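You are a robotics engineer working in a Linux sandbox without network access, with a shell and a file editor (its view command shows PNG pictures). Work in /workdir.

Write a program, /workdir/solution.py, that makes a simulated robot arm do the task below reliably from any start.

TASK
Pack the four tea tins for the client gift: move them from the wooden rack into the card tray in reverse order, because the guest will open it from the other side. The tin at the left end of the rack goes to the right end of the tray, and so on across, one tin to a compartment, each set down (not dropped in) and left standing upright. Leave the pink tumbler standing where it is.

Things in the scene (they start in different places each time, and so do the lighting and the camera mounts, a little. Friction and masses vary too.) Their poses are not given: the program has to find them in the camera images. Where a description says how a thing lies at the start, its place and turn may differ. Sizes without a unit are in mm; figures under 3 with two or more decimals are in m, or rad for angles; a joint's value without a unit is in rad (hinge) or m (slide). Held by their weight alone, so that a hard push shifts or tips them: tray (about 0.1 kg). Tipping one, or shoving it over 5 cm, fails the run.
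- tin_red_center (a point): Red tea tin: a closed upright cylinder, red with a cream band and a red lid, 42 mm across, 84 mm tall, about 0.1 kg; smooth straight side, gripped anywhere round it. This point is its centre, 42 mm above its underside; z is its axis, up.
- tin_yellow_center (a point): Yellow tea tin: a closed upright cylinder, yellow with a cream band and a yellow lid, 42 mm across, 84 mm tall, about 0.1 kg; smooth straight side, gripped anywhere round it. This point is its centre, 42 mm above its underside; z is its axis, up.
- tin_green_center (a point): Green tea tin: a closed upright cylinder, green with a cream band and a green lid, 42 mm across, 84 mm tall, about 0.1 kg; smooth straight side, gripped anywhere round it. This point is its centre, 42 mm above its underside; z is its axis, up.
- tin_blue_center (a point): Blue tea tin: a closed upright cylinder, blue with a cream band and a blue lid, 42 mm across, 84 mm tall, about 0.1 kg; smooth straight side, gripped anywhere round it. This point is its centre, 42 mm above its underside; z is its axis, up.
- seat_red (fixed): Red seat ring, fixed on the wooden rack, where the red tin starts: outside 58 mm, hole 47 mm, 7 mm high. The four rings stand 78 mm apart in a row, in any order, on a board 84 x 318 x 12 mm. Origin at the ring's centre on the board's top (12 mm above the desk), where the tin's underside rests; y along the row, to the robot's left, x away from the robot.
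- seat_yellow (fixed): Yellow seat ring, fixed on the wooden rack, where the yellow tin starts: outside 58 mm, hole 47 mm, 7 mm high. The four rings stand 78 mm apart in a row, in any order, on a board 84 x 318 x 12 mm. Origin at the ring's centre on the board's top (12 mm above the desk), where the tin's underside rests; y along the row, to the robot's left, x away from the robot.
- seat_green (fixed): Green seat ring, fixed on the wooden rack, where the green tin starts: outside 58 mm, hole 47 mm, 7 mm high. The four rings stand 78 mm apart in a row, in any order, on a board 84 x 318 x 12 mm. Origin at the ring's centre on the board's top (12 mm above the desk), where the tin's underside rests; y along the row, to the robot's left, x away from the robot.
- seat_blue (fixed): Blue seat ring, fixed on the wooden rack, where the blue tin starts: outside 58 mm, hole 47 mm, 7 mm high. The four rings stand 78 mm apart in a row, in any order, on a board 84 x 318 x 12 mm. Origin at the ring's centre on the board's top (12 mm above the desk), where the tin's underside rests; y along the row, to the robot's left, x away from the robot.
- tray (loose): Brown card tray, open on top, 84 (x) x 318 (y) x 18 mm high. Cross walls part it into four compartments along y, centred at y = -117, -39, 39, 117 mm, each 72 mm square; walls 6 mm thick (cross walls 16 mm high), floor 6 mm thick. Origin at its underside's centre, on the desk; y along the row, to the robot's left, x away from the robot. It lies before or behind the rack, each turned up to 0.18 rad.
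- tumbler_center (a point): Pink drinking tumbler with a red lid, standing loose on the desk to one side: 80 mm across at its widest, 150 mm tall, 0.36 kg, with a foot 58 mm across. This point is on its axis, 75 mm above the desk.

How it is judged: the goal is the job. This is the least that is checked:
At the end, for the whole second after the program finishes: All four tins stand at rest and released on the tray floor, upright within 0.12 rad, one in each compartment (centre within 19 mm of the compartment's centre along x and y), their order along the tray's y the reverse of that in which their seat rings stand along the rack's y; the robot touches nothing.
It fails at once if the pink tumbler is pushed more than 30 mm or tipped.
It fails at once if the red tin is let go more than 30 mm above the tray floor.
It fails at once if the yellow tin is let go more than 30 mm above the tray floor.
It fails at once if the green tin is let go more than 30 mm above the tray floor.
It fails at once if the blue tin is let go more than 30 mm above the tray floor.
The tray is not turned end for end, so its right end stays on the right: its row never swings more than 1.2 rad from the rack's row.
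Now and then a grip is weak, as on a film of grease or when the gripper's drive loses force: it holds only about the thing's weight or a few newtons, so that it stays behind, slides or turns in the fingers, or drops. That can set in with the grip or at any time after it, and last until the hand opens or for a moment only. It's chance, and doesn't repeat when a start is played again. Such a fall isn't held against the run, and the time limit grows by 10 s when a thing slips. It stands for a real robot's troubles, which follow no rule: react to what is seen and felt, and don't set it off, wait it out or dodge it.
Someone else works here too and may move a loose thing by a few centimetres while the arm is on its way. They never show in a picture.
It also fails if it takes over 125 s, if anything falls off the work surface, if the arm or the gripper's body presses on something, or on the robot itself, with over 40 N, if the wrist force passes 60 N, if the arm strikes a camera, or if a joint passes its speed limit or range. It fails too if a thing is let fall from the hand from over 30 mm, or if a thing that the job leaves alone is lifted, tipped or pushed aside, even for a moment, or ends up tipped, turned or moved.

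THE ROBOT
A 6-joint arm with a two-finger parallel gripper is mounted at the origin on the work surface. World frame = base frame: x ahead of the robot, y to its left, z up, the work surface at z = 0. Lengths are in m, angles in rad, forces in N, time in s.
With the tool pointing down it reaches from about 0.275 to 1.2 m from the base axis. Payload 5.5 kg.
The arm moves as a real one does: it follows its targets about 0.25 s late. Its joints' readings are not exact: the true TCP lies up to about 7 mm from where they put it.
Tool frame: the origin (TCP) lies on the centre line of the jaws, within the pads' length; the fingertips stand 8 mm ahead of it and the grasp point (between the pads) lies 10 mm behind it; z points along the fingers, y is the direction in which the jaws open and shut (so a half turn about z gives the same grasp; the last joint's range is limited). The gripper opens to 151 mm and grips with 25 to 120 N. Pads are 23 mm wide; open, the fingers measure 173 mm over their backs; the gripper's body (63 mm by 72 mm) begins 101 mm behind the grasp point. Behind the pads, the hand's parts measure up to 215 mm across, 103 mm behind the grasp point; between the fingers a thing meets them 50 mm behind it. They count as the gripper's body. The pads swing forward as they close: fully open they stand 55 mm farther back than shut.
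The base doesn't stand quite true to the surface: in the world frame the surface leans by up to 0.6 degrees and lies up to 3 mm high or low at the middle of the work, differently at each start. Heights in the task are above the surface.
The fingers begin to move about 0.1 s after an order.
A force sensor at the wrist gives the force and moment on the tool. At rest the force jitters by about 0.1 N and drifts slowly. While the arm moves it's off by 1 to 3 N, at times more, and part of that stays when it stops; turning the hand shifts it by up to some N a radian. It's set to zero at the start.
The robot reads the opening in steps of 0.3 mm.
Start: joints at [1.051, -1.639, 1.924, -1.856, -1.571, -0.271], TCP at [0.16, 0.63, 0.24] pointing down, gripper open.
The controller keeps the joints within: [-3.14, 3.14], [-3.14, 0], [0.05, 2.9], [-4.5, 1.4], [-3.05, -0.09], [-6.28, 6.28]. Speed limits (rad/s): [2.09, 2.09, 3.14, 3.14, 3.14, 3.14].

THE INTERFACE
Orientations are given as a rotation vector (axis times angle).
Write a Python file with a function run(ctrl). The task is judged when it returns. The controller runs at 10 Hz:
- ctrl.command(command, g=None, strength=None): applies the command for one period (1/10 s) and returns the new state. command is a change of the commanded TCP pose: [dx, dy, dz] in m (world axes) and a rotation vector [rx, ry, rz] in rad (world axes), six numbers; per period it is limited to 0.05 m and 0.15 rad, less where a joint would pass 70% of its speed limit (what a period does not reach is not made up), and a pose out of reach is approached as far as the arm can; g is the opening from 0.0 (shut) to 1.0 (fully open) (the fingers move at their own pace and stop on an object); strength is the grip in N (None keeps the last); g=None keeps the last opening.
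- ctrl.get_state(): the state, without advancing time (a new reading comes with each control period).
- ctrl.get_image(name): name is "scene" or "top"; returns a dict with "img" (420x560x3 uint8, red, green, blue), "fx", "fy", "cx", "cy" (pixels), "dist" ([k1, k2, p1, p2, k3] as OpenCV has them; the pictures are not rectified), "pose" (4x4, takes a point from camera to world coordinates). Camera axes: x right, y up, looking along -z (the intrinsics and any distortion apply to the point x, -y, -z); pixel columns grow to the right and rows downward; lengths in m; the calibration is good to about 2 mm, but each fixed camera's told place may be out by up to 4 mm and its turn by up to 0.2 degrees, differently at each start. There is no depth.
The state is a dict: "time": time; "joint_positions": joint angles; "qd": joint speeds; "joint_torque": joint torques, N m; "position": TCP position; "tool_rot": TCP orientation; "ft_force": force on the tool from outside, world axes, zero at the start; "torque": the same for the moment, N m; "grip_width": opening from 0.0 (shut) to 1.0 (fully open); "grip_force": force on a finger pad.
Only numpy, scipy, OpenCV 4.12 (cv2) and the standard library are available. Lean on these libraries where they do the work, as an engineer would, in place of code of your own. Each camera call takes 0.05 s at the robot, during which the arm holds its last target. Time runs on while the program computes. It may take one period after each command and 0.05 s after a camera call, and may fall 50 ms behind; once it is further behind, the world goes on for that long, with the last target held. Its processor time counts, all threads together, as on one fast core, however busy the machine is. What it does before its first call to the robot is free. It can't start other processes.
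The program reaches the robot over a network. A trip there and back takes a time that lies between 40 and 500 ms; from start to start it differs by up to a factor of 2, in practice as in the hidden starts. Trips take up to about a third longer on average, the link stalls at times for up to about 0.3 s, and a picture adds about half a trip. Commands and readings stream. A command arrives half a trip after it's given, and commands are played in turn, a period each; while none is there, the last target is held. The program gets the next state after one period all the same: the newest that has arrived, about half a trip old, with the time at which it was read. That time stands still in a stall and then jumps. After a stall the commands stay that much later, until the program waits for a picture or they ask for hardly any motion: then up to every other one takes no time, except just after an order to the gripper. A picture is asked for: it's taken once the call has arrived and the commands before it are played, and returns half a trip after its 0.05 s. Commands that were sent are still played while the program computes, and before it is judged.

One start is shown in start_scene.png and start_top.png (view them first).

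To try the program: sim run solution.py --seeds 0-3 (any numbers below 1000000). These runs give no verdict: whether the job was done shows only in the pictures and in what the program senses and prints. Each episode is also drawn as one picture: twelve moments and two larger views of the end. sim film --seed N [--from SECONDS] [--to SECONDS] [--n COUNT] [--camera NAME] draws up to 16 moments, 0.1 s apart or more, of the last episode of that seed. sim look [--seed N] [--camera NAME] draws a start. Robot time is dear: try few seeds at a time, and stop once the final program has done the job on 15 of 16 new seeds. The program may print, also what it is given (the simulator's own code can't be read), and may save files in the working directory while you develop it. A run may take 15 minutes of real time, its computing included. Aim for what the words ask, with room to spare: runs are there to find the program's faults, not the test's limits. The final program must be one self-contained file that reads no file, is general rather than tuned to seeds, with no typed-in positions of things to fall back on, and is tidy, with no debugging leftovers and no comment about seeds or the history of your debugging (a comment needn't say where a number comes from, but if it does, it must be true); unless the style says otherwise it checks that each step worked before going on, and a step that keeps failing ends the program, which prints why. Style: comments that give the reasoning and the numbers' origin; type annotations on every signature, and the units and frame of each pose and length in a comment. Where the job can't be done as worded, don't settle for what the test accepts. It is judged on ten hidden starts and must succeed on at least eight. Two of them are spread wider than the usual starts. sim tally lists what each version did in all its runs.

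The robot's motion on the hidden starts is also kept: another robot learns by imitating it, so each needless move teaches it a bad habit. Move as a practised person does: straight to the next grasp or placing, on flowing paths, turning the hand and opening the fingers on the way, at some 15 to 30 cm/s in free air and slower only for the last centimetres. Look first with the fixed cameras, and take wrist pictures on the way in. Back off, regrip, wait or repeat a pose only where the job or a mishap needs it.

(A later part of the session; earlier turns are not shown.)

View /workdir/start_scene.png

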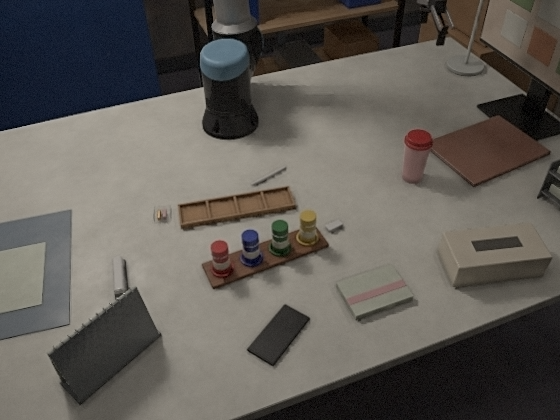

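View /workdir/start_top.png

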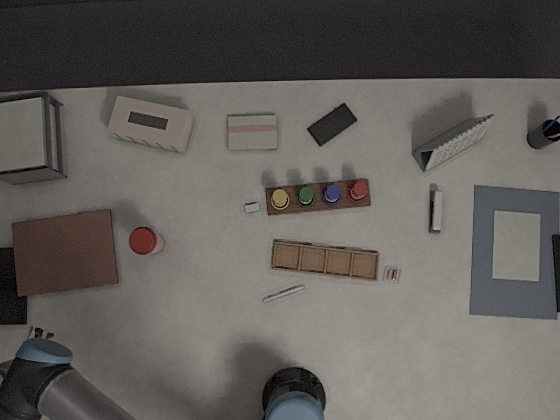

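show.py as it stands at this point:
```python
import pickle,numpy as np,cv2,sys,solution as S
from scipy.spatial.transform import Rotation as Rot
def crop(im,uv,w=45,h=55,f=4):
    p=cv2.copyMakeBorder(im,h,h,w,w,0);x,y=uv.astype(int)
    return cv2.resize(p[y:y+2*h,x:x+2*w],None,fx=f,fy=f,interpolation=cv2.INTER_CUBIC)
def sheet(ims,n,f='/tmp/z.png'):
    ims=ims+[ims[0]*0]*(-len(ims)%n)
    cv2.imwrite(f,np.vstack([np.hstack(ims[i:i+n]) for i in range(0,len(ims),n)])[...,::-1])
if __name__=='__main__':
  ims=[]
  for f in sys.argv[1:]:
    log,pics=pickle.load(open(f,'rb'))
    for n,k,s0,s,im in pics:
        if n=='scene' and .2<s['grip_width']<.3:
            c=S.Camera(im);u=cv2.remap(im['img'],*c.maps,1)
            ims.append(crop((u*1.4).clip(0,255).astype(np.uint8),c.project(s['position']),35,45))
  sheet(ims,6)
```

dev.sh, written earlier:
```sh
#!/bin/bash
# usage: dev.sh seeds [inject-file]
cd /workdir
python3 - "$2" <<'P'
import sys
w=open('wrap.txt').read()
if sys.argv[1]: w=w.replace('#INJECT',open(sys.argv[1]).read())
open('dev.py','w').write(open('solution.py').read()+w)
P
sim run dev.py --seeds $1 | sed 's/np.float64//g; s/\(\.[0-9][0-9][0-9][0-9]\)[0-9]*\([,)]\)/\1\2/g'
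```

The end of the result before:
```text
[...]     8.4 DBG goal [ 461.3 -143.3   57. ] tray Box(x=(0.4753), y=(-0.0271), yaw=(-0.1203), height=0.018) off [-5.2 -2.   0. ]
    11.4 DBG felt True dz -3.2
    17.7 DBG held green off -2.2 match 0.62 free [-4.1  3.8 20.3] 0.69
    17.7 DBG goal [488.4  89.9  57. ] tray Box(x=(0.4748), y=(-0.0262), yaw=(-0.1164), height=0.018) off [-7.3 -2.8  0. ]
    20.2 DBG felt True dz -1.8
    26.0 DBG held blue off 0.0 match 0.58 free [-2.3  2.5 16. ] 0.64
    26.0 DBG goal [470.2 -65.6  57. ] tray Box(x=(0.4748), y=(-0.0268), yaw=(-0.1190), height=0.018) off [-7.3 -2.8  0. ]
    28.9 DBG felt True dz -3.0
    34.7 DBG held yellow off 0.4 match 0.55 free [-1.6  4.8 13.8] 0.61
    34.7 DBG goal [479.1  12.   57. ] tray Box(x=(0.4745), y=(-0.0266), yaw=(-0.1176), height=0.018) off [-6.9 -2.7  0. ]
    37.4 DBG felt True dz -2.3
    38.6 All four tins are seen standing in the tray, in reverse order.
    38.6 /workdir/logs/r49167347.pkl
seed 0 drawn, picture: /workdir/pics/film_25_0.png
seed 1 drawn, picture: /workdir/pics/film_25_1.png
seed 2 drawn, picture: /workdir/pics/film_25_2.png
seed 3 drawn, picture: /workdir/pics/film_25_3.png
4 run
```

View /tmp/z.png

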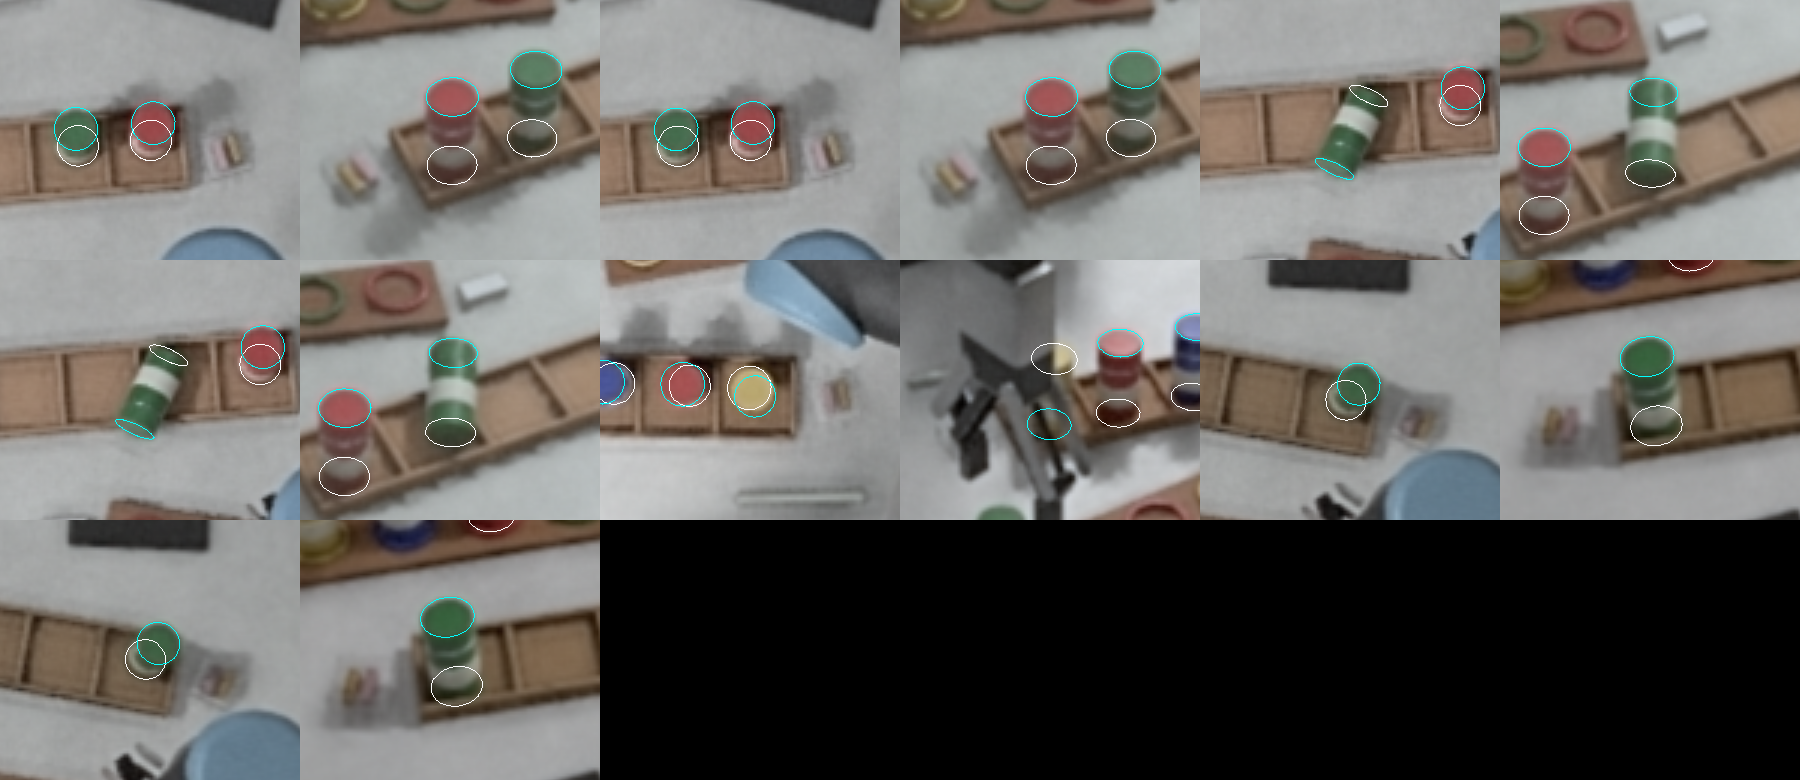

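```bash
cd /workdir; cat > t7.py <<'E'
import pickle,numpy as np,cv2,sys,solution as S
from show import *
np.set_printoptions(precision=1,suppress=True,linewidth=220)
def draw(im,cam,c,a,f):
    u=S.unit(np.cross(a,(.3,.5,.8)));w=np.cross(a,u);th=np.linspace(0,6.3,24)[:,None]
    for z in(-.042,-.022,.005,.042):
        cv2.polylines(im,[((cam.project(c+a*z+.021*(u*np.cos(th)+w*np.sin(th)))*f+(f-1)/2)*8).astype(np.int32)],True,(0,255,255),1,shift=3)
ims=[]
for f in sys.argv[1:]:
    log,pics=pickle.load(open(f,'rb'))
    V=[S.View(S.Camera(pics[j][4]),pics[j][4]['img']) for j in (0,1)];D=S.Desk(*V);cam=V[1].camera;D0=dict(D.tins)
    last=S.View(cam,pics[-1][4]['img']);D.track_tray(last)
    for n,k,s0,s,im in [p for p in pics if p[0]=='scene' and .2<p[3]['grip_width']<.3]:
        j=k-1
        while log[j][1]==0: j-=1
        while log[j][2]['grip_force']<10: j+=1
        g=log[j][2]; grasp=S.Pose(g['position'],Rot.from_rotvec(g['tool_rot']))
        c=min(D0,key=lambda c:np.linalg.norm(D0[c].centre-grasp.position))
        j=k
        while log[j][2]['grip_force']>1: j+=1
        rel=log[j+1][2]['position']; t=S.track_tin(D.clue(last,c),D.target(c))
        held=D0[c].in_tool(grasp); held=S.Tin(held.centre*(1,0,1),S.unit(held.axis*(1,0,1)))
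        true=grasp.rotation.inv().apply((t.centre-rel)*(1,1,0))
        print(f,c,'in tray',(D.tray.to_box(t.centre)-D.tray.to_box(D.target(c).centre))[:2]*1e3,'tin-TCP tool',true[:2]*1e3,'held',held.centre*1e3,'Fgrasp',grasp.rotation.inv().apply(log[j][2]['ft_force']*0+g['ft_force']))
        tcp=S.Pose(s['position'],Rot.from_rotvec(s['tool_rot'])); v=S.View(cam,im['img']); h=held.in_world(tcp)
        cen=h.centre+tcp.rotation.apply(S.JAWS*true[1])
        for x in ((cv2.remap(im['img'],*cam.maps,1)*1.4).clip(0,255).astype(np.uint8),(np.dstack([v.silhouette(c)]*3)*255).astype(np.uint8)):
            x=cv2.resize(x,None,fx=6,fy=6,interpolation=cv2.INTER_CUBIC);draw(x,cam,cen,h.axis,6);ims.append(crop(x,cam.project(cen)*6,105,160,1))
sheet(ims,8)
E
python3 t7.py logs/r49171010.pkl logs/r49167963.pkl logs/r49157444.pkl logs/r49167347.pkl
```

View /tmp/z.png

```text
logs/r49171010.pkl red in tray [ 6.1 -0.7] tin-TCP tool [-3.   0.7] held [ 0.2 -0.   9.4] Fgrasp [ 0.3 -1.4 -5.1]
logs/r49171010.pkl green in tray [ 9.2 -1.6] tin-TCP tool [-5.3  1.6] held [ 0.2 -0.   9.3] Fgrasp [ 2.5 -4.9 -8.4]
logs/r49171010.pkl yellow in tray [ 0.1 -0.2] tin-TCP tool [-0.4 -3.8] held [ 0.4 -0.   9.4] Fgrasp [  1.7 -12.8 -12.9]
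logs/r49171010.pkl blue in tray [ 1.7 -1. ] tin-TCP tool [-1.6 -0.2] held [ 0.2 -0.   9.2] Fgrasp [ 1.8 -4.1 -6.1]
logs/r49167963.pkl yellow in tray [ 4.6 -0.5] tin-TCP tool [-1.9 -0.3] held [ 0.1 -0.   9.3] Fgrasp [-0.2  2.6 -2.4]
logs/r49167963.pkl red in tray [ 3.8 -0.5] tin-TCP tool [-1.8 -3.2] held [ 0.1 -0.   9.3] Fgrasp [0.2 0.7 0.3]
logs/r49167963.pkl blue in tray [ 0.5 -2.2] tin-TCP tool [-1.9 -5.8] held [ 0.1 -0.   9.2] Fgrasp [ 1.3 -5.3 -9.2]
logs/r49167963.pkl green in tray [ 8.4 -4.3] tin-TCP tool [-7.4  0.9] held [ 0.  -0.   9.1] Fgrasp [  0.4  -6.  -21.1]
logs/r49157444.pkl green in tray [2.3 2. ] tin-TCP tool [-0.1  3.1] held [0.3 0.  9.3] Fgrasp [ 1.9 -6.9 -8.9]
logs/r49157444.pkl blue in tray [-0.2  1.3] tin-TCP tool [ 1.3 -1. ] held [0.5 0.  9.4] Fgrasp [ 1.3 -9.9 -9. ]
logs/r49157444.pkl red in tray [-0.3  2.4] tin-TCP tool [1.8 0.9] held [ 0.6 -0.   9.5] Fgrasp [  0.8 -13.1 -12. ]
logs/r49157444.pkl yellow in tray [-0.9  0.3] tin-TCP tool [ 0.7 -0.3] held [ 0.8 -0.   9.7] Fgrasp [  0.4 -12.7  -9.3]
logs/r49167347.pkl red in tray [4.9 4.5] tin-TCP tool [2.4 0.5] held [ 0.2 -0.   9.5] Fgrasp [-0.  -0.2 -2.3]
logs/r49167347.pkl green in tray [3.5 1.5] tin-TCP tool [-0.5 -4.2] held [ 0.3 -0.   9.3] Fgrasp [ 0.4 -7.  -7.5]
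logs/r49167347.pkl blue in tray [3.6 2.8] tin-TCP tool [ 1.2 -3.4] held [ 0.2 -0.   9.2] Fgrasp [  1.1 -11.4 -12.4]
logs/r49167347.pkl yellow in tray [3.3 2.7] tin-TCP tool [ 1.  -3.2] held [ 0.2 -0.   9.2] Fgrasp [  0.8 -13.6 -13.2]
```

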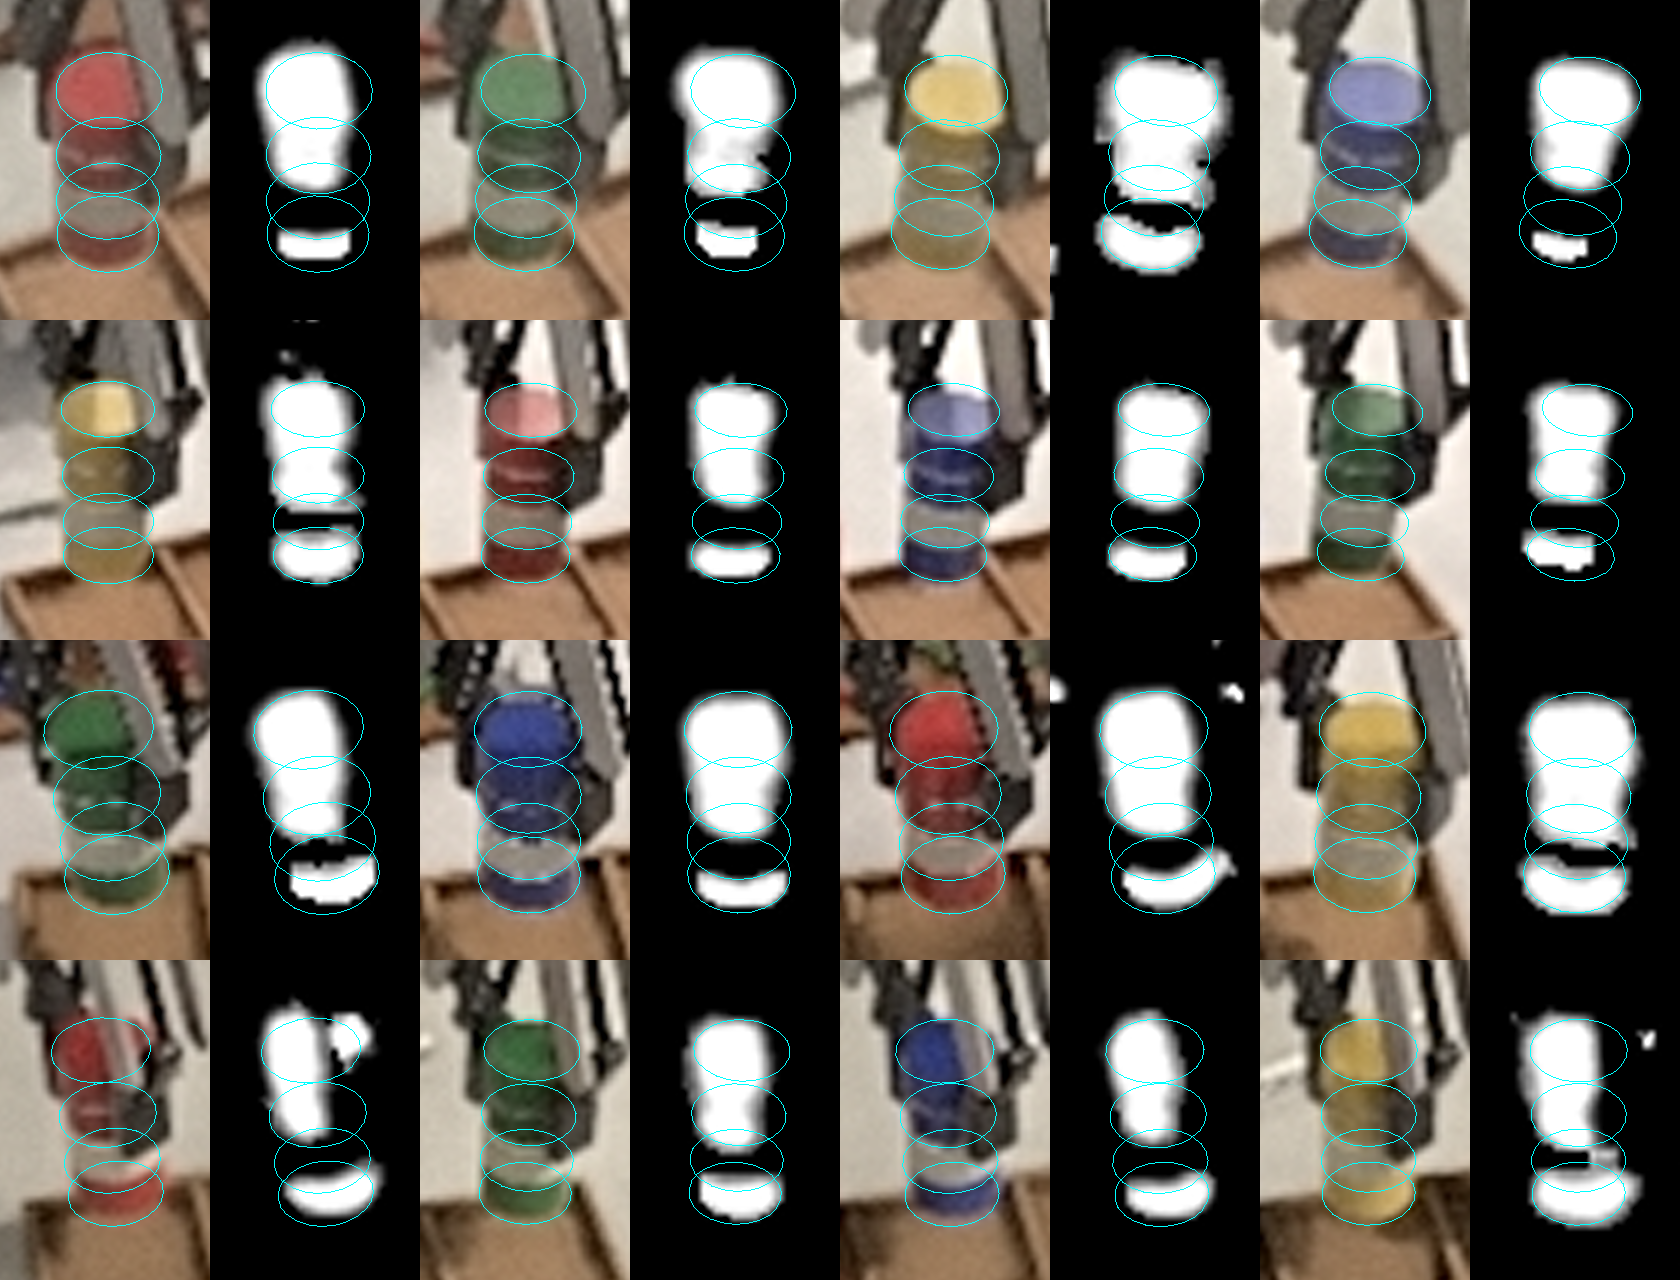

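```bash
cd /workdir; cat > t8.py <<'E'
import pickle,numpy as np,cv2,sys,solution as S
from show import *
np.set_printoptions(precision=2,suppress=True,linewidth=220)
cases=[(0,0),(.004,0),(.007,0),(.012,0),(.025,0),(0,.15),(0,-.15),(0,.25),(0,-.25),(0,.5),(0,-.5)];R=[]
for f in sys.argv[1:]:
    log,pics=pickle.load(open(f,'rb'))
    V=[S.View(S.Camera(pics[j][4]),pics[j][4]['img']) for j in (0,1)];D=S.Desk(*V);cam=V[1].camera;D0=dict(D.tins)
    for n,k,s0,s,im in [p for p in pics if p[0]=='scene' and .2<p[3]['grip_width']<.3]:
        j=k-1
        while log[j][1]==0: j-=1
        while log[j][2]['grip_force']<10: j+=1
        g=log[j][2]; grasp=S.Pose(g['position'],Rot.from_rotvec(g['tool_rot']))
        c=min(D0,key=lambda c:np.linalg.norm(D0[c].centre-grasp.position))
        h0=D0[c].in_tool(grasp); h0=S.Tin(h0.centre*(1,0,1),S.unit(h0.axis*(1,0,1)))
        tcp=S.Pose(s['position'],Rot.from_rotvec(s['tool_rot'])); clue=D.clue(S.View(cam,im['img']),c)
        def ih(held,rows):
            offset, slide, turn = rows.T[..., None]
            turns = Rot.from_rotvec(turn * S.JAWS)
            return turns.apply(held.centre - slide * held.axis - S.GRASP_POINT) + S.GRASP_POINT + offset * S.JAWS, turns.apply(held.axis)
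        r=[]
        for sl,tu in cases:
            a,b=ih(h0,np.array([[0,-sl,-tu]]));held=S.Tin(a[0],b[0])
            def sc(rows):
                a,b=ih(held,rows);return S.tin_match(clue,tcp.to_world(a),tcp.rotation.apply(b))
            m00=sc(np.zeros((1,3)))[0]
            p0,m0=S.maximise(lambda r:sc(np.pad(r,((0,0),(0,2))))-.01*(r[:,0]/.006)**2,S.grid((-.006,0,.006)),[.003])
            p,m=S.maximise(lambda r:sc(np.pad(r,((0,0),(1,0)))),S.grid(np.arange(-.01,.04,.005),np.linspace(-.75,.75,11)),[.003,.1])
            r.append([(p[0]-sl)*1e3,p[1]-tu,m-m0,m-m00,m])
        R.append(r);print(c,np.array(r[0]),'F',[grasp.rotation.inv().apply(log[i][2]['ft_force'])[1].round(1) for i in range(k-1,0,-1) if log[i][2] is g for i in (i,i+1,i+2)])
R=np.array(R)
for i,c in enumerate(cases): print(c,'mean',R[:,i].mean(0),'sd',R[:,i].std(0),'gain range',R[:,i,2].min().round(2),R[:,i,2].max().round(2))
E
python3 t8.py logs/r49171010.pkl logs/r49167963.pkl logs/r49157444.pkl logs/r49167347.pkl
python3 - <<'E'
import pickle,numpy as np
np.set_printoptions(precision=1,suppress=True,linewidth=200)
log,pics=pickle.load(open('logs/r49167963.pkl','rb'))
P=log[0][2]['position'].copy();pk={p[1]:p for p in pics};last=log[0][2]
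for k,(c,g,s) in enumerate(log[:175]):
    if k in pk: print('   PIC',pk[k][3]['time'])
    P=P+c[:3]
    print(f"{s['time']:.2f}",c[:3]*1e3,s['position']*1e3,f"v={np.linalg.norm(s['position']-last['position'])/max(s['time']-last['time'],.01)*1e3:.0f}",s['ft_force'],f"{s['grip_width']*151:.0f} {s['grip_force']:.0f}",g and round(g,2));last=s
log,pics=pickle.load(open('logs/r46197726.pkl','rb'))
for c,g,s in log:
    if 14.5<s['time']<17.5: print(f"{s['time']:.2f}",c[:3]*1e3,s['position']*1e3,s['ft_force'],f"{s['grip_width']*151:.1f} {s['grip_force']:.1f}",g and round(g,2))
E
```

```text
red [-2.16  0.1   0.02  0.06  0.72] F [np.float64(-1.4), np.float64(-1.8), np.float64(-0.2)]
green [1.81 0.22 0.05 0.09 0.69] F [np.float64(-4.9), np.float64(-5.3), np.float64(-2.9)]
yellow [ 2.56  0.18 -0.04  0.01  0.68] F [np.float64(-12.8), np.float64(-13.2), np.float64(-12.4)]
blue [2.33 0.14 0.02 0.03 0.73] F [np.float64(-4.1), np.float64(-4.2), np.float64(-4.1)]
yellow [-0.73  0.1  -0.03  0.03  0.62] F [np.float64(2.6), np.float64(1.3), np.float64(1.2)]
red [-1.85  0.1  -0.06  0.02  0.64] F [np.float64(0.7), np.float64(0.5), np.float64(0.6)]
blue [-0.99  0.01 -0.08  0.    0.66] F [np.float64(-5.3), np.float64(-4.8), np.float64(-4.3)]
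green [-0.58  0.17 -0.01  0.04  0.63] F [np.float64(-6.0), np.float64(-0.4), np.float64(-0.6)]
green [2.64 0.16 0.07 0.07 0.69] F [np.float64(-6.9), np.float64(-7.5), np.float64(-6.6)]
blue [1.68 0.1  0.03 0.04 0.78] F [np.float64(-9.9), np.float64(-10.1), np.float64(-9.6)]
red [1.   0.16 0.08 0.08 0.78] F [np.float64(-13.1), np.float64(-13.3), np.float64(-12.0)]
yellow [4.4  0.08 0.02 0.03 0.77] F [np.float64(-12.7), np.float64(-12.8), np.float64(-12.5)]
red [-6.71  0.05  0.09  0.13  0.62] F [np.float64(-0.2), np.float64(-0.6), np.float64(-0.2)]
green [-4.72  0.13 -0.02  0.11  0.58] F [np.float64(-7.0), np.float64(-7.2), np.float64(-7.3)]
blue [-6.39  0.12  0.03  0.14  0.6 ] F [np.float64(-11.4), np.float64(-11.4), np.float64(-10.5)]
yellow [-6.03  0.46 -0.04  0.06  0.5 ] F [np.float64(-13.6), np.float64(-13.5), np.float64(-13.0)]
(0, 0) mean [-0.86  0.14  0.01  0.06  0.67] sd [3.43 0.1  0.05 0.04 0.08] gain range -0.08 0.09
(0.004, 0) mean [-0.58  0.13  0.03  0.05  0.67] sd [3.39 0.05 0.04 0.03 0.08] gain range -0.02 0.09
(0.007, 0) mean [-1.06  0.13  0.07  0.08  0.67] sd [3.39 0.1  0.05 0.05 0.08] gain range -0.0 0.15
(0.012, 0) mean [-1.06  0.13  0.19  0.21  0.67] sd [3.39 0.1  0.08 0.08 0.08] gain range 0.01 0.3
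(0.025, 0) mean [-0.86  0.14  0.51  0.53  0.67] sd [3.43 0.1  0.1  0.08 0.08] gain range 0.28 0.62
(0, 0.15) mean [-0.86  0.14  0.08  0.14  0.67] sd [3.43 0.1  0.06 0.05 0.08] gain range -0.03 0.18
(0, -0.15) mean [-0.86  0.14 -0.02  0.03  0.67] sd [3.43 0.1  0.03 0.03 0.08] gain range -0.07 0.05
(0, 0.25) mean [-0.54  0.13  0.13  0.18  0.67] sd [3.37 0.06 0.06 0.06 0.08] gain range 0.01 0.23
(0, -0.25) mean [-0.74  0.11  0.02  0.05  0.67] sd [3.27 0.05 0.04 0.04 0.08] gain range -0.04 0.09
(0, 0.5) mean [-0.74  0.11  0.21  0.27  0.67] sd [3.27 0.05 0.05 0.05 0.08] gain range 0.12 0.29
(0, -0.5) mean [-0.54  0.13  0.1   0.12  0.67] sd [3.37 0.06 0.06 0.06 0.08] gain range 0.01 0.21
   PIC 0.35
0.55 [ 1.8 -2.1 -0.5] [160.1 630.  240. ] v=0 [-0.  -0.   0.2] 151 0 0.52
0.68 [ 5.2 -6.  -1.5] [160.1 630.  240. ] v=0 [ 0.   0.2 -0.1] 151 0 0.52
0.78 [  8.7 -10.1  -2.5] [160.6 629.5 239.9] v=7 [-0.4  0.5 -0.4] 144 0 0.52
0.88 [ 12.2 -14.1  -3.5] [162.2 627.6 239.5] v=27 [-0.8  0.8  0.1] 132 0 0.52
0.98 [ 15.6 -18.   -4.4] [166.6 622.6 238.2] v=63 [-0.3  0.8  0.3] 115 0 0.52
1.07 [ 16.5 -19.1  -4.7] [173.  615.3 236.5] v=108 [-1.5  1.5  0.5] 97 0 0.52
1.18 [ 16.5 -19.1  -4.7] [184.2 602.8 233.4] v=157 [-1.8  0.8 -0.6] 79 0 0.52
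1.27 [ 16.5 -19.1  -4.7] [195.  590.6 230.5] v=199 [0.1 1.5 0.5] 78 0 0.52
1.38 [ 16.5 -19.1  -4.7] [212.3 571.  225.7] v=228 [1.2 1.3 1. ] 78 0 0.52
1.47 [ 16.5 -19.1  -4.7] [225.4 556.  222. ] v=242 [ 0.8  1.3 -1.3] 78 0 0.52
1.55 [ 16.5 -19.2  -4.7] [238.4 541.  218.3] v=243 [-0.1  1.3  0.2] 78 0 0.52
1.68 [ 16.6 -19.3  -3.7] [259.7 516.5 212.3] v=247 [-0.6  0.5 -0.1] 78 0 0.52
1.78 [ 16.8 -19.5  -0.8] [275.9 497.8 207.7] v=252 [-1.2  1.2  0.8] 78 0 0.52
1.88 [ 16.8 -19.5  -0. ] [292.3 478.8 203.2] v=255 [-0.7  1.6  1.7] 78 0 0.52
1.98 [ 16.8 -19.5   0. ] [307.4 461.3 199.9] v=255 [-0.1  1.2  0.2] 78 0 0.52
2.07 [ 16.8 -19.5   0. ] [322.7 443.7 197.7] v=255 [-0.2  0.7 -0.5] 78 0 0.52
2.18 [ 16.8 -19.5   0. ] [342.1 421.2 196.2] v=255 [ 1.5  1.3 -0.6] 78 0 0.52
2.27 [ 16.8 -19.5   0. ] [357.  403.9 195.6] v=249 [1.7 1.  1.1] 78 0 0.52
2.38 [ 16.8 -19.5   0. ] [373.3 385.  195.3] v=250 [0.2 1.1 1.1] 78 0 0.52
2.48 [ 16.8 -19.5   0. ] [389.8 365.9 195.2] v=253 [ 0.1  0.3 -0.7] 78 0 0.52
2.58 [ 16.8 -19.5  -0. ] [407.9 345.1 195.1] v=254 [ 0.7  1.9 -0.3] 78 0 0.52
2.67 [ 15.  -17.4  -0.2] [423.2 327.3 195.1] v=255 [0.8 0.2 1.5] 78 0 0.52
2.77 [ 11.3 -13.1  -4.8] [439.9 308.  195.1] v=256 [-0.6  0.4  1.6] 78 0 0.52
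2.88 [ 10.7 -12.4 -13.5] [456.4 288.8 195. ] v=252 [ 0.   1.3 -0.3] 78 0 0.52
2.98 [ 12.  -14.  -17.5] [471.7 270.9 194.2] v=236 [-1.1  0.1  0.1] 78 0 0.52
3.08 [ 11.6 -13.4 -16.5] [486.4 253.8 190.2] v=212 [-0.3  0.  -0.3] 78 0 0.52
3.18 [ 10.7 -12.4  -9.5] [498.9 239.4 181.5] v=210 [0.1 0.  0.5] 78 0 0.52
3.27 [ 8.2 -9.5 -5.3] [509.9 226.5 170. ] v=223 [ 1.2  0.9 -0.6] 78 0 0.52
3.38 [ 3.7 -4.3 -6.1] [521.4 212.9 156.4] v=224 [-0.  -0.2 -1.1] 78 0 0.52
3.48 [ 0.9 -1.  -2.6] [532.9 199.2 144. ] v=201 [ 1.3  0.2 -1.2] 78 0 0.52
   PIC 3.7333
3.92 [ 0.   0.  -2.3] [553.3 174.4 120.7] v=90 [-0.2  0.4 -0.5] 78 0 0.52
3.99 [ 0.   0.  -6.9] [553.8 173.8 120. ] v=15 [-0.3  0.5  0.1] 78 0 0.52
4.11 [ -0.    0.  -11.4] [554.3 173.2 118.9] v=11 [0.4 0.8 0. ] 78 0 0.52
4.22 [  0.    0.  -14.8] [554.5 173.  116.3] v=24 [0.2 0.  0.3] 78 0 0.52
4.32 [  0.    0.  -11.4] [554.7 172.9 111.2] v=52 [0.8 0.2 0.4] 78 0 0.52
4.42 [ 0.   0.  -6.9] [554.9 172.9 102.6] v=86 [ 0.5 -0.1  0.8] 78 0 0.52
4.52 [ 0.   0.  -2.3] [554.9 172.9  91.7] v=109 [1.  0.6 0.5] 78 0 0.52
4.62 [0. 0. 0.] [554.7 172.8  80.5] v=104 [ 1.4  0.1 -0.1] 78 0 0.52
4.72 [0. 0. 0.] [554.6 172.8  73.2] v=79 [ 0.7  0.1 -0.6] 78 0 0.52
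4.83 [0. 0. 0.] [554.5 172.8  67.8] v=50 [ 0.5  0.8 -0.4] 78 0 0.52
4.91 [0. 0. 0.] [554.5 172.8  65.6] v=26 [ 0.2  0.2 -0. ] 78 0 0.0
5.03 [0. 0. 0.] [554.5 172.8  64.1] v=13 [ 0.3 -0.   0.2] 78 0 0.0
5.12 [0. 0. 0.] [554.5 172.8  63.5] v=6 [0.5 0.2 0.3] 70 0 0.0
5.22 [0. 0. 0.] [554.5 172.8  63.3] v=3 [0.4 0.5 0.3] 56 0 0.0
5.33 [0. 0. 0.] [554.8 172.9  63.3] v=3 [2.5 0.7 2.4] 41 25 0.0
5.42 [0.  0.  2.8] [554.9 172.9  63.3] v=0 [0.9 1.3 3.5] 41 26 0.0
5.53 [0.  0.  8.2] [554.9 172.9  63.4] v=0 [0.8 1.2 3.7] 41 26 0.0
5.62 [-0.  -0.  13.7] [554.6 172.9  63.6] v=4 [ 1.5  2.2 -1.8] 41 26 0.0
5.72 [-0. -0. 18.] [554.5 173.   65.9] v=23 [ 1.9  2.1 -2.6] 41 26 0.0
5.81 [-1.2 -0.8 13.8] [554.5 172.9  70.4] v=54 [ 0.8  0.7 -2.7] 41 26 0.0
5.91 [-5.5 -3.8  6.8] [554.3 172.8  79.5] v=91 [-0.7  1.5 -2.9] 41 26 0.0
6.00 [-11.3  -7.9   1.5] [554.4 172.7  91. ] v=126 [-0.9 -0.7 -1.1] 41 26 0.0
6.12 [-15.9 -11.2   0.1] [553.5 171.8 106.1] v=130 [ 0.9  1.5 -1.1] 41 26 0.0
6.22 [-20.4 -14.3   0. ] [549.3 168.8 116.6] v=108 [ 0.7  2.2 -0.3] 41 26 0.0
6.31 [-22.  -15.4   0. ] [542.8 164.2 121.7] v=113 [ 1.1  1.  -1.6] 41 26 0.0
6.42 [-22.  -15.4   0. ] [529.9 154.9 125.4] v=151 [ 1.3  1.9 -0.4] 41 26 0.0
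6.53 [-21.5 -15.1   0. ] [512.3 142.2 127.4] v=201 [ 1.3  0.4 -1.1] 41 26 0.0
6.62 [-17.8 -12.4  -0. ] [493.3 128.5 128.5] v=235 [ 1.3  0.5 -1.9] 41 26 0.0
6.72 [-13.2  -9.3  -0.5] [474.5 115.1 129.1] v=251 [-1.2 -2.1 -0.4] 41 26 0.0
6.82 [-8.  -5.6 -4. ] [454.  100.6 129.4] v=251 [-0.1  0.7 -3.8] 41 26 0.0
6.92 [ -2.6  -1.9 -10.4] [433.7  86.5 129.2] v=228 [-1.9  0.6 -1.5] 41 26 0.0
7.03 [-0.2 -0.2 -8.2] [418.4  76.  128.1] v=186 [-0.8 -0.4 -0.7] 41 26 0.0
7.10 [-0.  -0.  -2.8] [409.6  70.2 125.7] v=144 [-1.3  0.4 -0.3] 41 26 0.0
7.20 [0. 0. 0.] [401.7  65.1 119.8] v=111 [-1.2  0.3 -1.7] 41 26 0.0
7.32 [0. 0. 0.] [396.8  62.  112.1] v=83 [-0.6 -0.6 -1.4] 41 26 0.0
7.42 [0. 0. 0.] [394.6  60.8 107.2] v=55 [-0.1  0.  -1.8] 41 26 0.0
   PIC 7.6583
7.76 [ 0.5  0.2 -2.4] [392.9  59.7 102.3] v=15 [ 0.5  0.1 -1. ] 41 26 0.0
7.88 [ 1.3  0.4 -7.1] [392.9  59.7 102. ] v=3 [ 0.4  0.4 -1. ] 41 26 0.0
7.97 [  1.    0.3 -11.9] [393.   59.7 101.4] v=7 [ 0.7  0.3 -0.6] 41 26 0.0
8.07 [  0.2   0.1 -12. ] [393.6  59.8  98.7] v=26 [-0.5  0.9 -0.1] 41 26 0.0
8.18 [ 0.   0.  -7.2] [394.5  60.   93.1] v=56 [ 0.4  0.3 -0.4] 41 26 0.0
8.28 [ 0.   0.  -2.4] [395.2  60.2  84.7] v=85 [-0.5  0.4 -0.8] 41 26 0.0
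8.38 [0. 0. 0.] [395.5  60.4  75.6] v=91 [ 0.1  0.2 -0.3] 41 26 0.0
8.48 [0. 0. 0.] [395.6  60.6  67.7] v=73 [ 0.6  0.8 -2.4] 41 26 0.0
8.58 [0. 0. 0.] [395.6  60.6  63.3] v=44 [ 0.2  0.8 -2. ] 41 26 0.0
8.68 [0. 0. 0.] [395.6  60.7  61. ] v=23 [ 0.2  0.4 -1.8] 41 26 0.0
8.78 [0. 0. 0.] [395.7  60.7  60. ] v=12 [ 0.2  0.5 -1.6] 41 26 0.0
8.87 [ 0.   0.  -0.5] [395.7  60.6  59.4] v=6 [-0.1  0.4 -1.2] 41 26 0.0
8.96 [ 0.   0.  -0.5] [395.7  60.7  59.2] v=3 [-0.1  0.5 -1.3] 41 26 0.0
9.08 [ 0.   0.  -0.3] [395.7  60.7  58.9] v=3 [ 0.2  0.3 -1.3] 41 26 0.0
9.18 [ 0.   0.  -0.3] [395.7  60.7  58.5] v=4 [ 0.2  0.3 -1. ] 41 26 0.0
9.25 [ 0.   0.  -0.4] [395.7  60.7  58.3] v=4 [ 0.4  0.5 -1.1] 41 26 0.0
9.38 [ 0.   0.  -0.2] [396.   60.6  58.1] v=3 [-1.9  1.1  6.5] 41 26 0.0
9.48 [0.  0.  1.3] [396.3  60.5  58. ] v=3 [-2.4  1.5 11.1] 41 27 0.52
9.57 [0. 0. 0.] [396.5  60.4  57.9] v=3 [-2.9  1.7 14.6] 41 27 0.52
9.67 [0. 0. 0.] [396.1  60.6  57.6] v=5 [ 0.3  0.4 -0. ] 49 0 0.52
9.78 [0.  0.  2.8] [395.9  60.6  57.6] v=2 [0.3 0.4 0.6] 67 0 0.52
9.88 [0.  0.  8.2] [395.9  60.6  57.9] v=2 [0.2 0.4 0.2] 78 0 0.52
9.98 [ 0.   0.  13.7] [395.8  60.6  58.6] v=8 [ 0.2  0.5 -0.6] 78 0 0.52
10.07 [ 0.   0.  18.5] [395.7  60.7  61.2] v=28 [ 0.9  0.3 -0.5] 78 0 0.52
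10.18 [ 0.7  0.2 15.3] [395.8  60.6  67.3] v=61 [ 0.7  0.8 -0.2] 78 0 0.52
10.28 [4.8 1.  8.6] [396.   60.6  77.7] v=104 [ 0.7 -1.1  0.2] 78 0 0.52
10.38 [11.9  2.5  2.5] [396.4  60.5  90.8] v=131 [ 0.7 -0.   0.1] 78 0 0.52
10.47 [17.6  3.7  0.2] [397.5  60.7 103. ] v=133 [0.3 0.  0.5] 78 0 0.52
10.58 [23.   4.8  0. ] [402.   61.6 115.1] v=112 [-0.3  0.8  0.2] 78 0 0.52
10.68 [26.2  5.5  0. ] [409.7  63.2 121.2] v=108 [-1.4 -0.5  0.5] 78 0 0.52
10.78 [26.3  5.5  0. ] [422.8  65.8 125.1] v=139 [-1.9  1.4  0.5] 78 0 0.52
10.88 [24.2  5.1 -0. ] [442.7  69.7 127.5] v=188 [-1.1 -0.1 -0.4] 78 0 0.52
10.97 [18.9  4.  -0.1] [462.9  73.8 128.7] v=225 [0.6 0.  1.4] 78 0 0.52
11.05 [13.3  2.8 -1.6] [480.6  77.3 129.2] v=241 [-1.4  0.1  1.7] 78 0 0.52
11.18 [ 6.2  1.3 -5. ] [509.9  83.5 129.5] v=240 [-0.2  0.1  0.8] 78 0 0.52
11.28 [ 1.4  0.3 -2.4] [532.1  88.3 129. ] v=209 [1.1 1.5 0.6] 78 0 0.52
   PIC 11.5083
11.69 [ 0.   0.  -2.3] [567.8  96.5 120.3] v=92 [ 0.1  0.2 -0.7] 78 0 0.52
11.79 [ 0.   0.  -6.9] [569.2  96.9 119.6] v=17 [ 0.4  0.4 -0.2] 78 0 0.52
11.88 [ -0.    0.  -11.4] [569.8  97.  118.7] v=13 [-0.2  0.1  0.5] 78 0 0.52
11.98 [  0.    0.  -14.8] [570.4  97.1 115.9] v=27 [ 0.7 -0.7  0.6] 78 0 0.52
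12.09 [  0.    0.  -11.4] [570.6  97.2 109.8] v=57 [ 1.   0.4 -0.4] 78 0 0.52
12.17 [ 0.   0.  -6.9] [570.7  97.2 103.9] v=78 [0.4 1.1 0. ] 78 0 0.52
12.29 [ 0.   0.  -2.3] [570.8  97.2  91.2] v=102 [0.6 0.2 0.7] 78 0 0.52
12.39 [0. 0. 0.] [570.7  97.2  81. ] v=102 [ 0.9 -0.2 -0.3] 78 0 0.52
12.49 [0. 0. 0.] [570.5  97.2  73.1] v=79 [-0.4  0.5  0.3] 78 0 0.52
12.58 [0. 0. 0.] [570.5  97.2  68.4] v=51 [ 0.5  1.  -0.1] 78 0 0.52
12.69 [0. 0. 0.] [570.4  97.2  65.4] v=27 [-0.1  0.7  0.6] 78 0 0.52
12.77 [0. 0. 0.] [570.5  97.2  64.4] v=14 [-0.4  0.3  0.6] 78 0 0.0
12.88 [0. 0. 0.] [570.5  97.2  63.6] v=7 [0.2 0.5 0.2] 78 0 0.0
12.98 [0. 0. 0.] [570.5  97.2  63.3] v=3 [ 0.4  0.3 -0. ] 70 0 0.0
13.09 [0. 0. 0.] [570.5  97.2  63.1] v=2 [ 0.3  0.6 -0. ] 53 0 0.0
13.19 [0. 0. 0.] [570.8  97.2  63.3] v=4 [ 0.6  0.4 -0.3] 41 26 0.0
13.28 [0.  0.  2.9] [570.8  97.2  63.3] v=1 [0.3 0.6 3.1] 41 26 0.0
13.39 [0.  0.  8.4] [570.8  97.2  63.3] v=0 [0.4 0.6 2.5] 41 26 0.0
13.47 [-0.   0.  14.1] [570.5  97.2  63.4] v=4 [ 0.   0.3 -1. ] 41 26 0.0
13.57 [-0.1  0.  18.2] [570.3  97.3  65.5] v=19 [ 0.1  0.1 -1.6] 41 26 0.0
13.68 [-1.6  0.4 13.6] [570.3  97.2  71.7] v=57 [ 0.9 -0.2 -2.4] 41 26 0.0
13.79 [-7.1  1.7  6.4] [570.4  97.2  83. ] v=104 [ 0.9 -0.2 -2. ] 41 26 0.0
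13.88 [-14.1   3.4   1.3] [570.4  97.2  93.9] v=132 [ 1.3  0.  -1.2] 41 26 0.0
13.98 [-19.7   4.7   0. ] [568.8  97.7 107.7] v=128 [0.9 0.7 0.2] 41 26 0.0
14.09 [-25.   6.   0.] [563.   99.1 117.7] v=107 [ 1.8  0.4 -0.1] 41 26 0.0
14.18 [-26.4   6.4   0. ] [554.4 101.1 122.3] v=119 [2.4 0.4 1.2] 41 26 0.0
14.28 [-26.1   6.3   0. ] [537.8 105.2 125.8] v=161 [ 0.5 -0.2 -0.1] 41 26 0.0
14.38 [-21.8   5.2  -0. ] [517.6 110.1 127.5] v=208 [ 0.6 -0.   0.3] 41 26 0.0
14.46 [-16.3   3.9  -0.4] [500.4 114.3 128.3] v=236 [ 0.2  2.4 -1.7] 41 26 0.0
14.58 [-10.    2.4  -3.8] [470.5 121.5 129. ] v=247 [-0.6  1.8 -1.4] 41 26 0.0
14.68 [ -3.4   0.8 -10.4] [448.2 126.9 129. ] v=229 [-0.1  0.3 -0.9] 41 26 0.0
14.78 [-0.3  0.1 -8.4] [429.6 131.3 128. ] v=191 [ 0.1 -0.1 -1. ] 41 26 0.0
14.89 [-0.   0.  -2.9] [415.2 134.8 124.1] v=141 [-0.2 -0.   0. ] 41 26 0.0
14.99 [0. 0. 0.] [407.1 136.6 117.7] v=105 [-0.3  0.1 -0.3] 41 26 0.0
15.09 [0. 0. 0.] [402.7 137.6 111.3] v=78 [-0.1 -0.3 -0.8] 41 26 0.0
15.18 [0. 0. 0.] [400.6 138.1 107.3] v=54 [-0.   0.1 -1.8] 41 26 0.0
   PIC 15.425
15.52 [ 0.3  0.2 -2.4] [398.5 138.5 102.4] v=16 [ 0.4  0.4 -1.1] 41 26 0.0
15.64 [ 0.8  0.4 -7.1] [398.5 138.5 102. ] v=3 [ 0.1  0.1 -1.2] 41 26 0.0
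15.74 [  0.6   0.3 -11.9] [398.6 138.6 101.3] v=8 [ 0.   0.7 -1.2] 41 26 0.0
15.83 [  0.1   0.1 -11.9] [398.9 138.7  99.3] v=22 [ 0.   0.2 -0.9] 41 26 0.0
15.93 [ 0.   0.  -7.2] [399.4 138.9  94.9] v=48 [ 0.4  0.6 -0.3] 41 26 0.0
16.02 [ 0.   0.  -2.4] [399.9 139.1  87.1] v=79 [-0.3  0.4 -0.4] 41 26 0.0
16.14 [0. 0. 0.] [400.2 139.3  76.3] v=92 [-0.5 -0.1 -1.8] 41 26 0.0
16.23 [0. 0. 0.] [400.2 139.4  69.3] v=77 [ 0.   1.  -1.6] 41 26 0.0
16.33 [0. 0. 0.] [400.1 139.4  64.2] v=51 [ 0.4  0.4 -1.2] 41 26 0.0
16.43 [0. 0. 0.] [400.1 139.4  61.5] v=27 [ 0.3  0.2 -1.1] 41 26 0.0
16.53 [0. 0. 0.] [400.2 139.4  60.2] v=13 [-0.   0.5 -1.3] 41 26 0.0
16.63 [ 0.   0.  -0.3] [400.2 139.5  59.5] v=7 [ 0.2  0.5 -1.1] 41 26 0.0
16.73 [ 0.   0.  -0.7] [400.2 139.5  59.2] v=3 [ 0.   0.5 -0.8] 41 26 0.0
16.83 [ 0.   0.  -0.3] [400.2 139.5  59. ] v=2 [ 0.   0.4 -1.1] 41 26 0.0
16.93 [ 0.   0.  -0.2] [400.2 139.5  58.7] v=3 [ 0.2  0.4 -0.8] 41 26 0.0
17.03 [ 0.   0.  -0.3] [400.2 139.5  58.3] v=4 [ 0.1  0.2 -0.8] 41 26 0.0
17.12 [ 0.   0.  -0.4] [400.3 139.4  58.1] v=3 [-1.3  0.6  4.2] 41 26 0.0
17.23 [0.  0.  1.2] [400.6 139.4  58. ] v=3 [-2.3  0.6  8.8] 41 27 0.52
17.33 [0. 0. 0.] [400.8 139.4  58. ] v=2 [-3.6  0.6 13.1] 41 27 0.52
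17.43 [0. 0. 0.] [400.6 139.4  57.7] v=4 [-0.1  0.4 -0.1] 47 0 0.52
17.52 [0. 0. 3.] [400.3 139.4  57.6] v=3 [0.3 0.5 0.3] 61 0 0.52
17.64 [0.  0.  8.7] [400.3 139.5  57.8] v=2 [0.1 0.5 0.1] 78 0 0.52
17.74 [ 0.   0.  14.6] [400.3 139.5  58.5] v=6 [ 0.1  1.2 -0.3] 78 0 0.52
17.83 [ 0.  -0.  19.2] [400.2 139.5  60.7] v=24 [ 0.3  1.1 -0.4] 78 0 0.52
17.93 [ 1.  -0.6 14.9] [400.2 139.5  66.5] v=58 [ 0.5  1.4 -0.9] 78 0 0.52
18.03 [ 5.3 -3.4  7.6] [400.4 139.4  76.8] v=103 [ 0.3  1.4 -1. ] 78 0 0.52
18.12 [11.7 -7.5  1.8] [400.9 139.3  89.3] v=137 [0.4 0.2 0.2] 78 0 0.52
18.22 [ 16.8 -10.7   0.1] [401.9 138.8 102. ] v=139 [0.4 0.2 1.2] 78 0 0.52
18.34 [ 21.6 -13.8   0. ] [406.5 135.9 115.4] v=116 [0.  1.3 1.2] 78 0 0.52
18.43 [ 23.3 -14.9   0. ] [413.7 131.3 121.3] v=114 [-0.5  0.9  0.9] 78 0 0.52
18.51 [ 23.3 -14.9   0. ] [422.6 125.8 124.2] v=145 [-1.5  1.4  0.6] 78 0 0.52
18.62 [ 23.3 -14.9   0. ] [441.4 114.  126.8] v=191 [-1.   0.  -0.2] 78 0 0.52
18.73 [ 22.  -14.1   0. ] [461.  101.6 128. ] v=233 [ 0.3 -1.2  0.9] 78 0 0.52
18.84 [ 17.3 -11.   -0. ] [486.3  85.7 128.7] v=256 [-0.3  1.4  0.7] 78 0 0.52
18.93 [12.2 -7.8 -1.4] [506.7  72.6 128.9] v=265 [ 0.8 -0.6  0.7] 78 0 0.52
19.03 [ 5.8 -3.7 -5.1] [528.3  58.7 129. ] v=257 [-0.3  0.5  0.5] 78 0 0.52
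19.11 [ 1.3 -0.8 -2.5] [543.   49.2 128.8] v=233 [ 0.5 -0.1 -1.1] 78 0 0.52
14.53 [ 0.   0.  -6.9] [664.5 -87.2  99.2] [-0.4  0.4  0.1] 77.9 0.0 0.52
14.63 [ 0.   0.  -2.3] [664.4 -87.1  88.1] [-0.4 -0.5 -0.8] 77.9 0.0 0.52
14.73 [0. 0. 0.] [664.4 -87.1  78.3] [-0.7  0.4 -0.1] 77.9 0.0 0.52
14.82 [0. 0. 0.] [664.2 -87.   72.1] [-0.5 -0.5 -0.7] 77.9 0.0 0.52
14.92 [0. 0. 0.] [664.2 -87.   67.5] [-0.6 -0.7 -1.3] 77.9 0.0 0.52
14.93 [0. 0. 0.] [664.2 -87.   67. ] [-0.7 -0.4 -0.6] 77.9 0.0 0.0
14.93 [0. 0. 0.] [664.2 -87.   67. ] [-0.7 -0.4 -0.6] 77.9 0.0 0.0
15.22 [0. 0. 0.] [664.2 -87.   63.4] [-0.4 -0.4 -0.3] 77.9 0.0 0.0
15.33 [0. 0. 0.] [664.3 -87.   63.2] [-0.1 -0.3 -0.6] 75.4 0.0 0.0
15.42 [0. 0. 0.] [664.3 -87.   63.1] [-0.1 -0.3 -0.4] 62.3 0.0 0.0
15.53 [0. 0. 0.] [664.2 -87.1  63.1] [-8.3 -4.6  7. ] 43.9 4.0 0.0
15.62 [0. 0. 0.] [664.  -87.4  63.2] [-7.8 -3.   8.1] 41.3 24.3 0.0
15.72 [0.  0.  2.8] [664.  -87.4  63.2] [-7.7 -3.1  7.9] 41.3 24.3 0.0
15.82 [0.  0.  8.1] [663.5 -87.2  62.7] [-4.8 -2.6 -0.3] 41.9 8.8 0.0
15.93 [-0.   0.  13.7] [663.8 -87.1  62.8] [-3.4 -1.8  0.2] 42.2 5.0 0.0
16.02 [-0.   0.  17.9] [663.8 -87.   62.9] [-3.  -1.8 -1. ] 42.2 4.9 0.0
16.12 [-1.3  0.3 13.9] [663.7 -87.   64.2] [-3.1 -1.6 -1.5] 42.2 4.7 0.0
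16.23 [-6.1  2.   6.9] [663.7 -87.   68.9] [-1.4 -1.6 -0.4] 42.2 4.1 0.0
16.32 [-12.    6.1   1.6] [663.9 -87.   76.6] [-1.2 -1.2 -1.8] 42.2 2.7 0.0
16.43 [-15.3  11.5   0.1] [664.1 -87.1  88.7] [-2.8 -1.1 -1.1] 41.9 4.7 0.0
16.52 [-17.9  16.7   0. ] [663.7 -87.  100.9] [-0.8 -0.9 -0.6] 41.3 4.9 0.0
16.62 [-18.4  19.4   0. ] [660.8 -85.9 113.1] [ 0.  -0.   0.9] 22.3 0.0 0.0
17.11 [2.3 0.7 0. ] [605.8 -42.4 128. ] [-0.2  0.8  0.7] -0.0 0.0 0.52
17.20 [6.7 2.1 0. ] [600.  -37.  128.1] [-0.3  0.8 -0.6] -0.0 0.0 0.52
17.30 [11.2  3.6  0. ] [597.2 -33.6 128.1] [-0.4 -0.3 -0.9] 12.9 0.0 0.52
17.40 [15.7  5.  -0. ] [598.3 -31.2 128. ] [-1.1 -0.3 -0.8] 29.1 0.0 0.52
```

```bash
cd /workdir; for lvl in 0.35 0.15; do sed "s/return S.tin_match(clue,tcp.to_world(a),tcp.rotation.apply(b))/a,b=tcp.to_world(a),tcp.rotation.apply(b);return (S.tin_match(clue,a,b)-$lvl)*np.add(*S.tin_areas(cam,a,b))\/.0035/" t8.py > t8b.py; python3 t8b.py logs/r49171010.pkl logs/r49167963.pkl logs/r49157444.pkl logs/r49167347.pkl | grep mean; echo; done
cat > inj_fuse.txt <<'E'
_td=Arm.touch_down
def td(self,lowest):
    F=[]
    for i in range(26):
        self.step(self.target.moved(-UP*.0005)); F.append(round(self.force[2]))
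        if self.force[2]>50: break
    print('press',F); self.step(self.target.moved(UP*.002)); return True
Arm.touch_down=td
_pl=Packer.place
def pl(self,*a):
    _pl(self,*a); self.clear_off(); raise GiveUp('test over')
Packer.place=pl
E
./dev.sh 4-7 inj_fuse.txt | grep -E 'peaks|press|While'
```

```text
(0, 0) mean [-1.26  0.08 -0.    0.05  0.31] sd [2.95 0.06 0.04 0.04 0.07] gain range -0.08 0.08
(0.004, 0) mean [-1.33  0.08  0.02  0.04  0.31] sd [3.07 0.06 0.03 0.02 0.07] gain range -0.03 0.06
(0.007, 0) mean [-1.29  0.08  0.06  0.07  0.31] sd [2.98 0.06 0.04 0.04 0.07] gain range -0.0 0.13
(0.012, 0) mean [-1.29  0.08  0.18  0.2   0.31] sd [2.98 0.06 0.08 0.08 0.07] gain range 0.01 0.29
(0.025, 0) mean [-1.26  0.08  0.51  0.53  0.31] sd [2.95 0.06 0.1  0.08 0.07] gain range 0.28 0.64
(0, 0.15) mean [-1.26  0.08  0.06  0.12  0.31] sd [2.95 0.06 0.05 0.05 0.07] gain range -0.04 0.14
(0, -0.15) mean [-1.26  0.08 -0.01  0.03  0.31] sd [2.95 0.06 0.04 0.03 0.07] gain range -0.07 0.06
(0, 0.25) mean [-1.27  0.08  0.11  0.17  0.31] sd [2.98 0.06 0.05 0.06 0.07] gain range 0.0 0.18
(0, -0.25) mean [-1.34  0.08  0.04  0.07  0.31] sd [3.04 0.06 0.04 0.04 0.07] gain range -0.03 0.11
(0, 0.5) mean [-1.34  0.08  0.19  0.26  0.31] sd [3.04 0.06 0.05 0.05 0.07] gain range 0.1 0.26
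(0, -0.5) mean [-1.27  0.08  0.13  0.14  0.31] sd [2.98 0.06 0.05 0.05 0.07] gain range 0.02 0.21

(0, 0) mean [-1.59  0.06 -0.01  0.04  0.51] sd [3.02 0.06 0.04 0.04 0.06] gain range -0.08 0.08
(0.004, 0) mean [-1.47  0.06  0.01  0.04  0.51] sd [3.07 0.05 0.03 0.02 0.06] gain range -0.03 0.06
(0.007, 0) mean [-1.43  0.07  0.06  0.07  0.51] sd [3.09 0.06 0.04 0.04 0.06] gain range -0.0 0.13
(0.012, 0) mean [-1.43  0.07  0.17  0.19  0.51] sd [3.09 0.06 0.08 0.08 0.06] gain range 0.01 0.29
(0.025, 0) mean [-1.59  0.06  0.5   0.52  0.51] sd [3.02 0.06 0.1  0.08 0.06] gain range 0.28 0.64
(0, 0.15) mean [-1.59  0.06  0.05  0.11  0.51] sd [3.02 0.06 0.05 0.05 0.06] gain range -0.05 0.13
(0, -0.15) mean [-1.59  0.06 -0.01  0.04  0.51] sd [3.02 0.06 0.04 0.03 0.06] gain range -0.07 0.07
(0, 0.25) mean [-1.49  0.07  0.09  0.15  0.51] sd [3.1  0.06 0.05 0.05 0.06] gain range -0.0 0.16
(0, -0.25) mean [-1.61  0.07  0.05  0.08  0.51] sd [3.04 0.06 0.05 0.04 0.06] gain range -0.03 0.13
(0, 0.5) mean [-1.61  0.07  0.17  0.24  0.51] sd [3.04 0.06 0.04 0.05 0.06] gain range 0.07 0.24
(0, -0.5) mean [-1.49  0.07  0.15  0.17  0.51] sd [3.1  0.06 0.06 0.05 0.06] gain range 0.04 0.25

  peaks (forces smoothed over 0.04 s; joint_speed as a share of its limit): {'wrist_N': 59.77, 'joint_speed': 0.26}
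    9.9 press [-1, -2, -1, -1, 0, 8, 16, 22, 26, 33, 33, 43, 51]
  peaks (forces smoothed over 0.04 s; joint_speed as a share of its limit): {'wrist_N': 60.9, 'joint_speed': 0.23}
    9.9 press [-2, -2, -1, -2, -1, -1, -1, -1, -1, -1, -1, 13, 23, 31, 41, 50]
  peaks (forces smoothed over 0.04 s; joint_speed as a share of its limit): {'wrist_N': 60.61, 'joint_speed': 0.25}
  peaks (forces smoothed over 0.04 s; joint_speed as a share of its limit): {'wrist_N': 60.4, 'joint_speed': 0.25}
    10.5 press [-2, -2, -2, -2, -2, -2, -1, -2, -1, -1, -1, -1, 8, 15, 26, 34, 44, 52]
```

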